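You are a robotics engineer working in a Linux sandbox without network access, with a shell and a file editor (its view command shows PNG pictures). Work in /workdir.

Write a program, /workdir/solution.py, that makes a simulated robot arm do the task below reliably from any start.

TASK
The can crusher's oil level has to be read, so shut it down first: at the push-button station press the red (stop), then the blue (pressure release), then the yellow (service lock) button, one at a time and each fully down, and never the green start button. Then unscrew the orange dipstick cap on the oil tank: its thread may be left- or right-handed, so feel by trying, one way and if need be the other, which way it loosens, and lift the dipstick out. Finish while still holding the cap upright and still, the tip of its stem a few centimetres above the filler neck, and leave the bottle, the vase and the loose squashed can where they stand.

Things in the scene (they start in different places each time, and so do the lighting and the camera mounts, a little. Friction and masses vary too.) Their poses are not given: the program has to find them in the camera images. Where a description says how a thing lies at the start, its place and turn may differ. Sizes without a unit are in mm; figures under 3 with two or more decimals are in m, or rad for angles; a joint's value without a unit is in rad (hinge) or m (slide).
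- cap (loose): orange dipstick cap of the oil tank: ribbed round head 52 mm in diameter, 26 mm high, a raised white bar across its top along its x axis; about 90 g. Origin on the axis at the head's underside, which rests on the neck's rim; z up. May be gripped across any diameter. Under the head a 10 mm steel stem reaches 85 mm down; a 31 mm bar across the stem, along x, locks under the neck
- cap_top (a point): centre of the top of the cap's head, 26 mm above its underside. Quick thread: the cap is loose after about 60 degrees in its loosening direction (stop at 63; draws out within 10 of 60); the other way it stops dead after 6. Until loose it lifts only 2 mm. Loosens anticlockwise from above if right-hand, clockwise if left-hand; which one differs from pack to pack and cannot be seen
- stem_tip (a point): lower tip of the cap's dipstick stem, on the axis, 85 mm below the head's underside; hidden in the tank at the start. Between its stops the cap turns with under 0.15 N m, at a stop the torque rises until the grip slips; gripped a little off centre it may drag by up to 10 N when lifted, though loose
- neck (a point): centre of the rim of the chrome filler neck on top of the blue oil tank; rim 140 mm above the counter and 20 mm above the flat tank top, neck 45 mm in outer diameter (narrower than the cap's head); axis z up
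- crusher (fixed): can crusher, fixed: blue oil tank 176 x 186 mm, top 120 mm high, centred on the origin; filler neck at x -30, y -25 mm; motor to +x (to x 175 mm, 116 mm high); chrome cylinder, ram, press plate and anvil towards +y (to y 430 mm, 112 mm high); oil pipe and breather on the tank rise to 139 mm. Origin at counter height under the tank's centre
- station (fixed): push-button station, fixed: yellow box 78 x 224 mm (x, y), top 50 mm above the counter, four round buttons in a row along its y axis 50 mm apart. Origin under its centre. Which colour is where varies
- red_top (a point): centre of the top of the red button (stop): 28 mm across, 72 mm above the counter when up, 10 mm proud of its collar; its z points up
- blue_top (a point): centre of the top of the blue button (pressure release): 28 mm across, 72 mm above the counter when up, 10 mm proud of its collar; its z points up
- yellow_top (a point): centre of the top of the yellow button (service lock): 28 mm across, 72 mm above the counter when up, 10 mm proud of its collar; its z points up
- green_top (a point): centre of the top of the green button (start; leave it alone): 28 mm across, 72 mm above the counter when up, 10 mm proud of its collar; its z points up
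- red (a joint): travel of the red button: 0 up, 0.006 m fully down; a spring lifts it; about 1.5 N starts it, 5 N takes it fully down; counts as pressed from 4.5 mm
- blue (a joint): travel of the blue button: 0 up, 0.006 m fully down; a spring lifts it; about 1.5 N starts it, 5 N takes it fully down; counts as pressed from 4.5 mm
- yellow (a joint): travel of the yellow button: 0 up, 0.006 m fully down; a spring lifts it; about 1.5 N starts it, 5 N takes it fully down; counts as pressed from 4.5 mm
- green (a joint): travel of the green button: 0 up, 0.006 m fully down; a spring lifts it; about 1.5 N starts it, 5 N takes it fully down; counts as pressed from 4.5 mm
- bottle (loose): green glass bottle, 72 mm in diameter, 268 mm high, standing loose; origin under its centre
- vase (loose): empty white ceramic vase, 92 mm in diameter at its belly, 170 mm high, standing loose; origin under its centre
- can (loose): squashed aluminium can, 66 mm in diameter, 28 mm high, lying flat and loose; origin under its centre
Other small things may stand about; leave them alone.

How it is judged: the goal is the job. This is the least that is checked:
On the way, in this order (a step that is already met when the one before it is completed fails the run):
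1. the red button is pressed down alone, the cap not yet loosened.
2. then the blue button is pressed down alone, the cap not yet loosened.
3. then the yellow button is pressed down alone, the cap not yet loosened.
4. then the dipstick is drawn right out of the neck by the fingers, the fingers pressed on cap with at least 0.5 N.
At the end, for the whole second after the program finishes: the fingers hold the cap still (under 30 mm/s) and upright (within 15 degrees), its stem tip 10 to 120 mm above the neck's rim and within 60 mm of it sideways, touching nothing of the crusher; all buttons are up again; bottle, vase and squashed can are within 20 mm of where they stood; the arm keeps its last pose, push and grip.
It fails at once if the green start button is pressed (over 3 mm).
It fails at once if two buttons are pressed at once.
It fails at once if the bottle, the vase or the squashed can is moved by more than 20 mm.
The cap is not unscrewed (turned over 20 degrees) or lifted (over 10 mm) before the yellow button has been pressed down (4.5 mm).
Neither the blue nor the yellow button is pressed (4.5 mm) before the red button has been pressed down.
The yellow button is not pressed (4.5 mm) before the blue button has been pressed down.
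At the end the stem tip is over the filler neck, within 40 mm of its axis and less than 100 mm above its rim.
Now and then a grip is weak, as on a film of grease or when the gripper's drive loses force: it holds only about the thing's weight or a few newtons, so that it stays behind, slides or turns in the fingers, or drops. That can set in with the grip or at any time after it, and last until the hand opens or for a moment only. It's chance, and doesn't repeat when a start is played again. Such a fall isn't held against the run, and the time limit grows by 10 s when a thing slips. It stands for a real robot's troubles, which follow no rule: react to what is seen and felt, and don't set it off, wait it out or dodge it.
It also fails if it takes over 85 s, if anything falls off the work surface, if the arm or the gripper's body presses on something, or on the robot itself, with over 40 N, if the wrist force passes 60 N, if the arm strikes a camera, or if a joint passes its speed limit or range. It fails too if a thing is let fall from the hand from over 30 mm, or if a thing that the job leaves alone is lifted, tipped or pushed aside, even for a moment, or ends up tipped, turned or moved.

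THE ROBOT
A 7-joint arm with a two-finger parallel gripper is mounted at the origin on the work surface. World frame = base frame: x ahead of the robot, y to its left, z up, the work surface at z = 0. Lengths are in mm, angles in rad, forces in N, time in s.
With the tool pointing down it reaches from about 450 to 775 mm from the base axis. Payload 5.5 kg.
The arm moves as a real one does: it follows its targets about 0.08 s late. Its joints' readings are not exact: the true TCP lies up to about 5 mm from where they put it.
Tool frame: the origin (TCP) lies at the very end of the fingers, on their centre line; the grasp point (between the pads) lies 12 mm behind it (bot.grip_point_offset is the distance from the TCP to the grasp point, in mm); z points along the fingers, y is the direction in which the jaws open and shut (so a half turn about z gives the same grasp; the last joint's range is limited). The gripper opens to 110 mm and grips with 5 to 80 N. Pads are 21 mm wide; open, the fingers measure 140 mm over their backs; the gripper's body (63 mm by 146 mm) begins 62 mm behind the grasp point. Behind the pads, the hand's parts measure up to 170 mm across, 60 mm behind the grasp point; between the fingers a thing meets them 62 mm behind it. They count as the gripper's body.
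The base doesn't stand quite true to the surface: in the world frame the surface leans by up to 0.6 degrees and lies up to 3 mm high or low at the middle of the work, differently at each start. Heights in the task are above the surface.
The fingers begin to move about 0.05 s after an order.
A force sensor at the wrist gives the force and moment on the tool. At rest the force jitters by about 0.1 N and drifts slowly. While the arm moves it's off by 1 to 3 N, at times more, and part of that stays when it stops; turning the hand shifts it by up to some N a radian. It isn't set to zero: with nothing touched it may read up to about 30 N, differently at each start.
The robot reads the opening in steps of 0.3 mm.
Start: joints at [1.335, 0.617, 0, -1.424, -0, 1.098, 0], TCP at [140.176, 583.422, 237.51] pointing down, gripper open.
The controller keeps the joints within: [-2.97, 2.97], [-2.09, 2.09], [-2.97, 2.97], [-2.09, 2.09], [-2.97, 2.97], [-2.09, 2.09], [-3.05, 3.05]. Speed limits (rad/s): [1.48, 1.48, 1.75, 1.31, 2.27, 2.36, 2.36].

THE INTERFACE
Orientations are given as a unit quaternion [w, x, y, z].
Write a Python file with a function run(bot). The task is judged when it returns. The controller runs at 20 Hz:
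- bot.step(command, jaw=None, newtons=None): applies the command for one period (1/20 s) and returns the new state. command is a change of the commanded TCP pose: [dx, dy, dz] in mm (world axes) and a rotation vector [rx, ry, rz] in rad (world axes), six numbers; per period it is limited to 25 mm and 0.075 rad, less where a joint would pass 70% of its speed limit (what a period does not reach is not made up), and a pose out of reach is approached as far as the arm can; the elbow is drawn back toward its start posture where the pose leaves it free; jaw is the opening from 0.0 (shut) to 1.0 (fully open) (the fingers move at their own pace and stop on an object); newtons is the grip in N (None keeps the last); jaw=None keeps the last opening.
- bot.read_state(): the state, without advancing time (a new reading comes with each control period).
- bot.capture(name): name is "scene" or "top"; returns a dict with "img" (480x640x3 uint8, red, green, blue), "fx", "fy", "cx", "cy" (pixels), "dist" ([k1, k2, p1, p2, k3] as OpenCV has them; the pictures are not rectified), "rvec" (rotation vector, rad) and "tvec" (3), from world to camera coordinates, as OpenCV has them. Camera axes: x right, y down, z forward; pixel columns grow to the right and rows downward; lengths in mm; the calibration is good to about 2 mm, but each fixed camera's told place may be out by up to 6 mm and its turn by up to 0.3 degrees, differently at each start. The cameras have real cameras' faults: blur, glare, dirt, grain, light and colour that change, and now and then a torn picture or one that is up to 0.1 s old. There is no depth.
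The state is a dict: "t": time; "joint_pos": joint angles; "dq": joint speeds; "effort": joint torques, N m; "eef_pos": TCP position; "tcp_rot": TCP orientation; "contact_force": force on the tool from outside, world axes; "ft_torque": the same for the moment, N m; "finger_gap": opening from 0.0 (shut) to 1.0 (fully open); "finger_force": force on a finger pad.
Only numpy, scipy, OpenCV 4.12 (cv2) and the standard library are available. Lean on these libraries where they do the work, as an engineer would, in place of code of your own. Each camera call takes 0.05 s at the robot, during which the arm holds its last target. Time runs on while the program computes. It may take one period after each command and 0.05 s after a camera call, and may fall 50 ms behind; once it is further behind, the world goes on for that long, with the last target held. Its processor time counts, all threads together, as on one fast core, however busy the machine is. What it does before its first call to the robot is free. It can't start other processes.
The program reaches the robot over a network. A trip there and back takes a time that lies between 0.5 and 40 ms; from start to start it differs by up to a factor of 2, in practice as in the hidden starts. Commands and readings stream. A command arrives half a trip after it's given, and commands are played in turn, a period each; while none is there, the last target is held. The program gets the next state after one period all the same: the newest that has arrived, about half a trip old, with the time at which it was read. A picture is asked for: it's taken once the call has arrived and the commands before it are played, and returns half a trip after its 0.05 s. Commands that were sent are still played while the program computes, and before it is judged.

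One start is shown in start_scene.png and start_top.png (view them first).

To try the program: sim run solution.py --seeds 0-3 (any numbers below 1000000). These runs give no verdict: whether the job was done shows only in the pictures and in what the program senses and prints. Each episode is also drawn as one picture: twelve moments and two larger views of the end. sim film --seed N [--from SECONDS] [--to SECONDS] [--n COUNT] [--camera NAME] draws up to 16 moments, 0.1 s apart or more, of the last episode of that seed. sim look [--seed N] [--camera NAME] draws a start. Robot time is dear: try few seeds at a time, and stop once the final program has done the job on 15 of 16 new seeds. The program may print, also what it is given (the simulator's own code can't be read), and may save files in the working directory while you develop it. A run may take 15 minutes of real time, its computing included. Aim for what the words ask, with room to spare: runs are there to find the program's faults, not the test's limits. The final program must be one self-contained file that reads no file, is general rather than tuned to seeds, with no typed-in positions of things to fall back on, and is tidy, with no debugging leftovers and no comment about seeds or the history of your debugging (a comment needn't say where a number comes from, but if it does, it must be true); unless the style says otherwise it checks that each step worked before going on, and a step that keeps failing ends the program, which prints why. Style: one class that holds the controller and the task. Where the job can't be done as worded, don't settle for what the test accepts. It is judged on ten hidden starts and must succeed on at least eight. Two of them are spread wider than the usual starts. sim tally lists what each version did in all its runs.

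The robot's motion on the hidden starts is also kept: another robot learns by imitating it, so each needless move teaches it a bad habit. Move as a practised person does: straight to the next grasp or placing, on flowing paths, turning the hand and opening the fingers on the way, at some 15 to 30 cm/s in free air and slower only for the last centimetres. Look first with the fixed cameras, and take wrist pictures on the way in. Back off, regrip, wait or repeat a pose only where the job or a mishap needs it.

View /workdir/start_scene.png

View /workdir/start_top.png

```bash
cd /workdir; ls -la; sim --help; sim run --help; sim look --help; sim film --help; python3 -V; nproc
```

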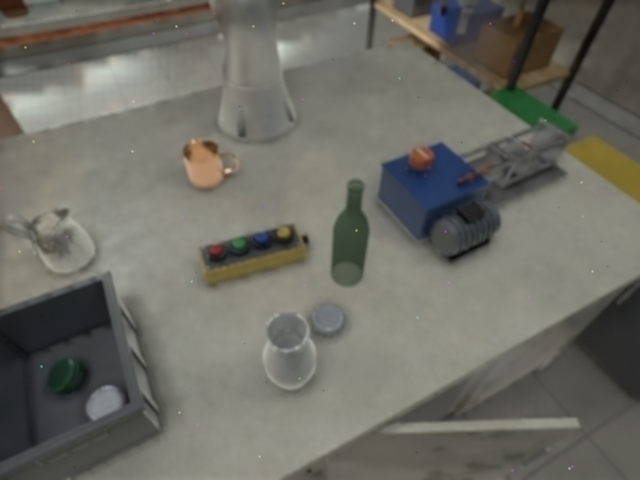

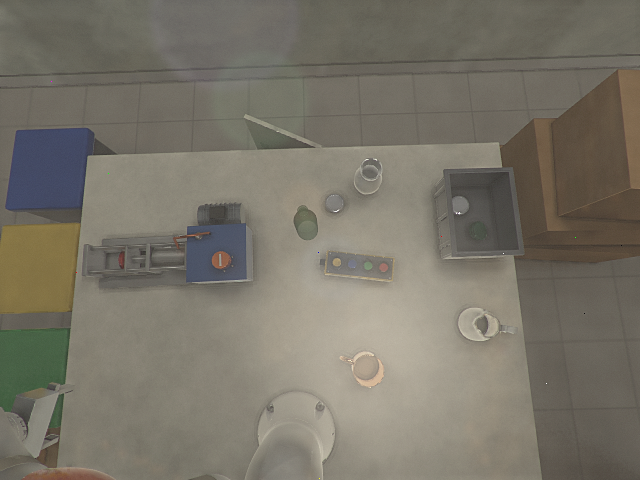

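```text
total 684
drwxr-xr-x  3 agent agent   4096 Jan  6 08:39 .
drwxr-xr-x 23 root  root    4096 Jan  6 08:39 ..
drwxr-xr-x  2 agent agent   4096 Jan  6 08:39 pics
-rw-r--r--  1 agent agent 291606 Jan  1  1970 start_scene.png
-rw-r--r--  1 agent agent 392882 Jan  1  1970 start_top.png
usage: sim [-h] {run,look,film,tally} ...

positional arguments:
  {run,look,film,tally}

options:
  -h, --help            show this help message and exit
usage: sim run [-h] [--seeds SEEDS] [--film] program

positional arguments:
  program

options:
  -h, --help     show this help message and exit
  --seeds SEEDS
  --film
usage: sim look [-h] [--seed SEED] [--camera CAMERA]

options:
  -h, --help       show this help message and exit
  --seed SEED
  --camera CAMERA
usage: sim film [-h] [--seed SEED] [--from START] [--to STOP] [--n N]
                [--camera CAMERA]

options:
  -h, --help       show this help message and exit
  --seed SEED
  --from START
  --to STOP
  --n N
  --camera CAMERA
Python 3.13.15
4
```

```bash
cd /workdir; for s in 1 2 3; do sim look --seed $s; done; ls -la pics; sim tally
```

```text
picture: /workdir/pics/look_1.png
picture: /workdir/pics/look_2.png
picture: /workdir/pics/look_3.png
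total 876
drwxr-xr-x 2 agent agent   4096 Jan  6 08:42 .
drwxr-xr-x 3 agent agent   4096 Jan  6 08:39 ..
-rw-r--r-- 1 agent agent 299822 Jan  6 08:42 look_1.png
-rw-r--r-- 1 agent agent 289848 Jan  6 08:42 look_2.png
-rw-r--r-- 1 agent agent 292653 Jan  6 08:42 look_3.png
no runs yet
```

```bash
cd /workdir; mkdir -p data dev; cat > dev/grab.py <<'E'
import numpy as np, pickle, os, time
def run(bot):
    s=bot.read_state()
    caps=[(n,bot.capture(n)) for n in ["top","scene"]*3]
    k=len(os.listdir('/workdir/data'))
    print(k,s,bot.grip_point_offset,[a for a in dir(bot) if a[0]!='_'])
    for n,c in caps[:2]: print(n,{a:b for a,b in c.items() if a!='img'})
    print(bot.read_state()['t'])
    pickle.dump((s,caps),open('/workdir/data/g%02d.pkl'%k,'wb'))
E
time sim run dev/grab.py --seeds 0-3; ls data pics
```

View /workdir/pics/look_1.png

```text
seed 0: ran (1.61 s)
  peaks (forces smoothed over 0.04 s; joint_speed as a share of its limit): {'wrist_N': 0.02, 'joint_speed': 0.0}
  printed:
    3 {'t': 0.0, 'joint_pos': array([ 1.33499896e+00,  6.17299520e-01,  2.07286838e-06, -1.42439912e+00,
            1.25130672e-07,  1.09829735e+00,  2.05939709e-06]), 'dq': array([-1.23483179e-03, -4.24341873e-04, -4.50533486e-04, -1.49614749e-04,
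            5.98088632e-05,  1.24642774e-03,  1.71191749e-04]), 'effort': array([-1.44443368e-01, -6.03591124e+01, -4.42523176e-01,  2.46502733e+01,
           -6.32540940e-01,  2.86985529e-02,  4.61219401e-02]), 'eef_pos': array([140.17620065, 583.42369056, 237.51084661]), 'tcp_rot': array([ 6.26578630e-04, -6.19023719e-01,  7.85371885e-01,  4.94701129e-04]), 'contact_force': array([ 3.03251699,  5.83661604, -9.77684942]), 'ft_torque': array([ 0.24169368, -0.02562086,  0.05619039]), 'finger_force': 0.0, 'finger_gap': 0.998787330316742} 12.5 ['Unreachable', 'capture', 'grip_point_offset', 'read_state', 'step']
    top {'fx': 366.18, 'fy': 366.23, 'cx': 321.49, 'cy': 235.12, 'dist': array([-0.03299,  0.0374 ,  0.00034, -0.00014, -0.01302]), 'rvec': array([ 2.0721828 , -2.12454993,  0.23479974]), 'tvec': array([-100.18758061,  638.64788336, 1119.77506372])}
    scene {'fx': 425.88, 'fy': 425.88, 'cx': 319.5, 'cy': 239.5, 'dist': array([-0.05,  0.06,  0.  ,  0.  ,  0.  ]), 'rvec': array([ 2.1812787 ,  1.25156298, -0.4321984 ]), 'tvec': array([-223.78758945, -379.27099768, 1340.95341383])}
    0.3083
seed 1: ran (1.61 s)
  peaks (forces smoothed over 0.04 s; joint_speed as a share of its limit): {'wrist_N': 0.02, 'joint_speed': 0.0}
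  printed:
    2 {'t': 0.0, 'joint_pos': array([ 1.33500017e+00,  6.17300788e-01,  3.08263227e-07, -1.42440061e+00,
            3.49339890e-07,  1.09830078e+00, -5.76731975e-07]), 'dq': array([-6.91749896e-04,  5.88842279e-05,  8.50666456e-04,  9.26671160e-04,
            7.26154132e-04,  8.98491610e-04,  3.21287249e-04]), 'effort': array([-5.29843721e-01, -6.00403239e+01, -6.04131131e-01,  2.48332561e+01,
           -6.10007969e-01,  2.13511225e-02,  4.53390399e-02]), 'eef_pos': array([140.17597628, 583.4218755 , 237.50955402]), 'tcp_rot': array([ 6.24407460e-04, -6.19024626e-01,  7.85371173e-01,  4.92465251e-04]), 'contact_force': array([ 0.87141168, -5.55842809, -2.52093667]), 'ft_torque': array([ 0.01465564, -0.04013382,  0.06340736]), 'finger_force': 0.0, 'finger_gap': 0.998787330316742} 12.5 ['Unreachable', 'capture', 'grip_point_offset', 'read_state', 'step']
    top {'fx': 366.18, 'fy': 366.23, 'cx': 321.49, 'cy': 235.12, 'dist': array([-0.03299,  0.0374 ,  0.00034, -0.00014, -0.01302]), 'rvec': array([ 2.05701463, -2.14003991,  0.23484229]), 'tvec': array([ -75.29140301,  636.40976774, 1141.37365676])}
    scene {'fx': 425.88, 'fy': 425.88, 'cx': 319.5, 'cy': 239.5, 'dist': array([-0.05,  0.06,  0.  ,  0.  ,  0.  ]), 'rvec': array([ 2.16801122,  1.18420313, -0.44433011]), 'tvec': array([-255.64726873, -353.60433808, 1329.0517372 ])}
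    0.3083
seed 2: ran (1.61 s)
  peaks (forces smoothed over 0.04 s; joint_speed as a share of its limit): {'wrist_N': 0.03, 'joint_speed': 0.0}
  printed:
    1 {'t': 0.0, 'joint_pos': array([ 1.33500202e+00,  6.17300872e-01,  1.05850442e-06, -1.42439927e+00,
           -1.10949949e-06,  1.09830181e+00,  3.92135892e-07]), 'dq': array([ 5.28954980e-04, -2.54872142e-04,  6.04336798e-04, -1.43920463e-03,
            4.29764699e-04,  9.52163879e-05, -3.19048489e-05]), 'effort': array([-5.24350891e-02, -6.04149426e+01, -4.49001844e-01,  2.46204361e+01,
           -6.13684481e-01,  3.84447289e-02, -7.91924127e-03]), 'eef_pos': array([140.17491632, 583.42245884, 237.50998139]), 'tcp_rot': array([ 6.24761237e-04, -6.19025476e-01,  7.85370503e-01,  4.92194974e-04]), 'contact_force': array([-0.22666087, -2.12286607, -8.3886875 ]), 'ft_torque': array([-0.02309596, -0.11459932,  0.02721791]), 'finger_force': 0.0, 'finger_gap': 0.998787330316742} 12.5 ['Unreachable', 'capture', 'grip_point_offset', 'read_state', 'step']
    top {'fx': 366.18, 'fy': 366.23, 'cx': 321.49, 'cy': 235.12, 'dist': array([-0.03299,  0.0374 ,  0.00034, -0.00014, -0.01302]), 'rvec': array([ 1.99721026, -2.19906436,  0.25364018]), 'tvec': array([ -52.96106778,  646.40601672, 1138.54269358])}
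    scene {'fx': 425.88, 'fy': 425.88, 'cx': 319.5, 'cy': 239.5, 'dist': array([-0.05,  0.06,  0.  ,  0.  ,  0.  ]), 'rvec': array([ 2.17973054,  1.26465358, -0.45502175]), 'tvec': array([-208.74370178, -399.44477183, 1340.52254602])}
    0.3083
seed 3: ran (1.61 s)
  peaks (forces smoothed over 0.04 s; joint_speed as a share of its limit): {'wrist_N': 0.03, 'joint_speed': 0.0}
  printed:
    0 {'t': 0.0, 'joint_pos': array([ 1.33500067e+00,  6.17300555e-01, -9.51865510e-08, -1.42439934e+00,
            2.05125375e-06,  1.09830017e+00,  8.06409050e-07]), 'dq': array([-3.91817188e-05,  5.60765609e-04, -3.32817846e-04, -6.90348548e-04,
            1.56291217e-04, -1.04555982e-03, -1.11929886e-04]), 'effort': array([ 5.33670472e-01, -6.03224025e+01, -1.60385920e-01,  2.46062771e+01,
           -5.88446585e-01,  6.02663453e-02,  5.57185607e-02]), 'eef_pos': array([140.17567067, 583.4227621 , 237.51014778]), 'tcp_rot': array([ 6.24837880e-04, -6.19023847e-01,  7.85371787e-01,  4.93621804e-04]), 'contact_force': array([ 2.75315537, -0.00943747,  0.26029893]), 'ft_torque': array([-0.00632212, -0.04010177,  0.01155136]), 'finger_force': 0.0, 'finger_gap': 0.998787330316742} 12.5 ['Unreachable', 'capture', 'grip_point_offset', 'read_state', 'step']
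    top {'fx': 366.18, 'fy': 366.23, 'cx': 321.49, 'cy': 235.12, 'dist': array([-0.03299,  0.0374 ,  0.00034, -0.00014, -0.01302]), 'rvec': array([ 2.20170763, -2.01092187,  0.21973093]), 'tvec': array([-144.21539041,  604.76641441, 1152.04226173])}
    scene {'fx': 425.88, 'fy': 425.88, 'cx': 319.5, 'cy': 239.5, 'dist': array([-0.05,  0.06,  0.  ,  0.  ,  0.  ]), 'rvec': array([ 2.18581587,  1.25416517, -0.43632326]), 'tvec': array([-217.17951701, -401.52351722, 1338.84437841])}
    0.3083
4 run
data:
g00.pkl
g01.pkl
g02.pkl
g03.pkl

pics:
look_1.png
look_2.png
look_3.png

real	0m3.990s
user	0m0.011s
sys	0m0.011s
```

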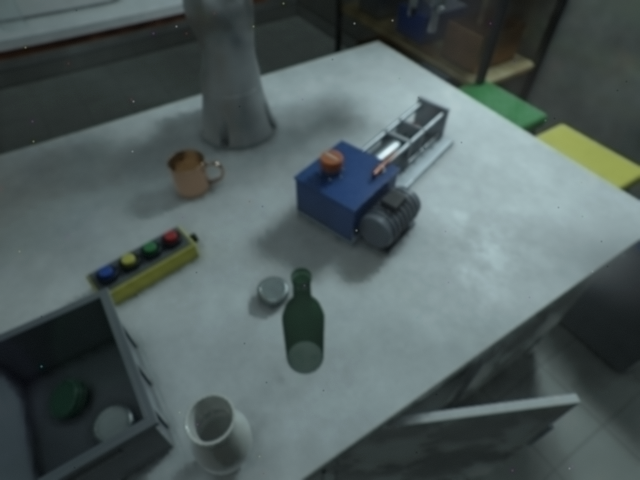

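```bash
cd /workdir; cat > dev/grab.py <<'E'
import numpy as np, pickle
def run(bot):
    s=bot.read_state()
    caps=[(n,bot.capture(n)) for n in ["top","scene"]*3]
    k='%.3f'%caps[0][1]['tvec'][0]
    print('KEY',k)
    pickle.dump((s,caps),open('/workdir/data/k%s.pkl'%k,'wb'))
E
cd data; mv g03.pkl s0.pkl; mv g02.pkl s1.pkl; mv g01.pkl s2.pkl; mv g00.pkl s3.pkl; cd ..
sim run dev/grab.py --seeds 4-23 > dev/o.txt; awk '/^seed/{s=$2; sub(":","",s)} /KEY/{system("mv data/k"$2".pkl data/s"s".pkl")}' dev/o.txt; ls data
cat > dev/sheet.py <<'E'
import pickle,cv2,numpy as np
for cam,idx in (('top',0),('scene',1)):
  for p in range(2):
    ims=[]
    for s in range(p*12,p*12+12):
        im=pickle.load(open(f'data/s{s}.pkl','rb'))[1][idx][1]['img'][:,:,::-1].copy()
        if cam=='top': im=im[100:460,40:560].copy()
        else: im=cv2.resize(im,(520,390),interpolation=cv2.INTER_AREA)
        cv2.putText(im,str(s),(5,20),0,.7,(0,255,255),2); ims.append(im)
    cv2.imwrite(f'pics/sheet_{cam}{p}.png',np.vstack([np.hstack(ims[i:i+3]) for i in range(0,12,3)]))
E
python3 dev/sheet.py
```

View /workdir/pics/sheet_top0.png

View /workdir/pics/sheet_scene0.png

View /workdir/pics/sheet_top1.png

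View /workdir/pics/sheet_scene1.png

```text
s0.pkl
s1.pkl
s10.pkl
s11.pkl
s12.pkl
s13.pkl
s14.pkl
s15.pkl
s16.pkl
s17.pkl
s18.pkl
s19.pkl
s2.pkl
s20.pkl
s21.pkl
s22.pkl
s23.pkl
s3.pkl
s4.pkl
s5.pkl
s6.pkl
s7.pkl
s8.pkl
s9.pkl
```

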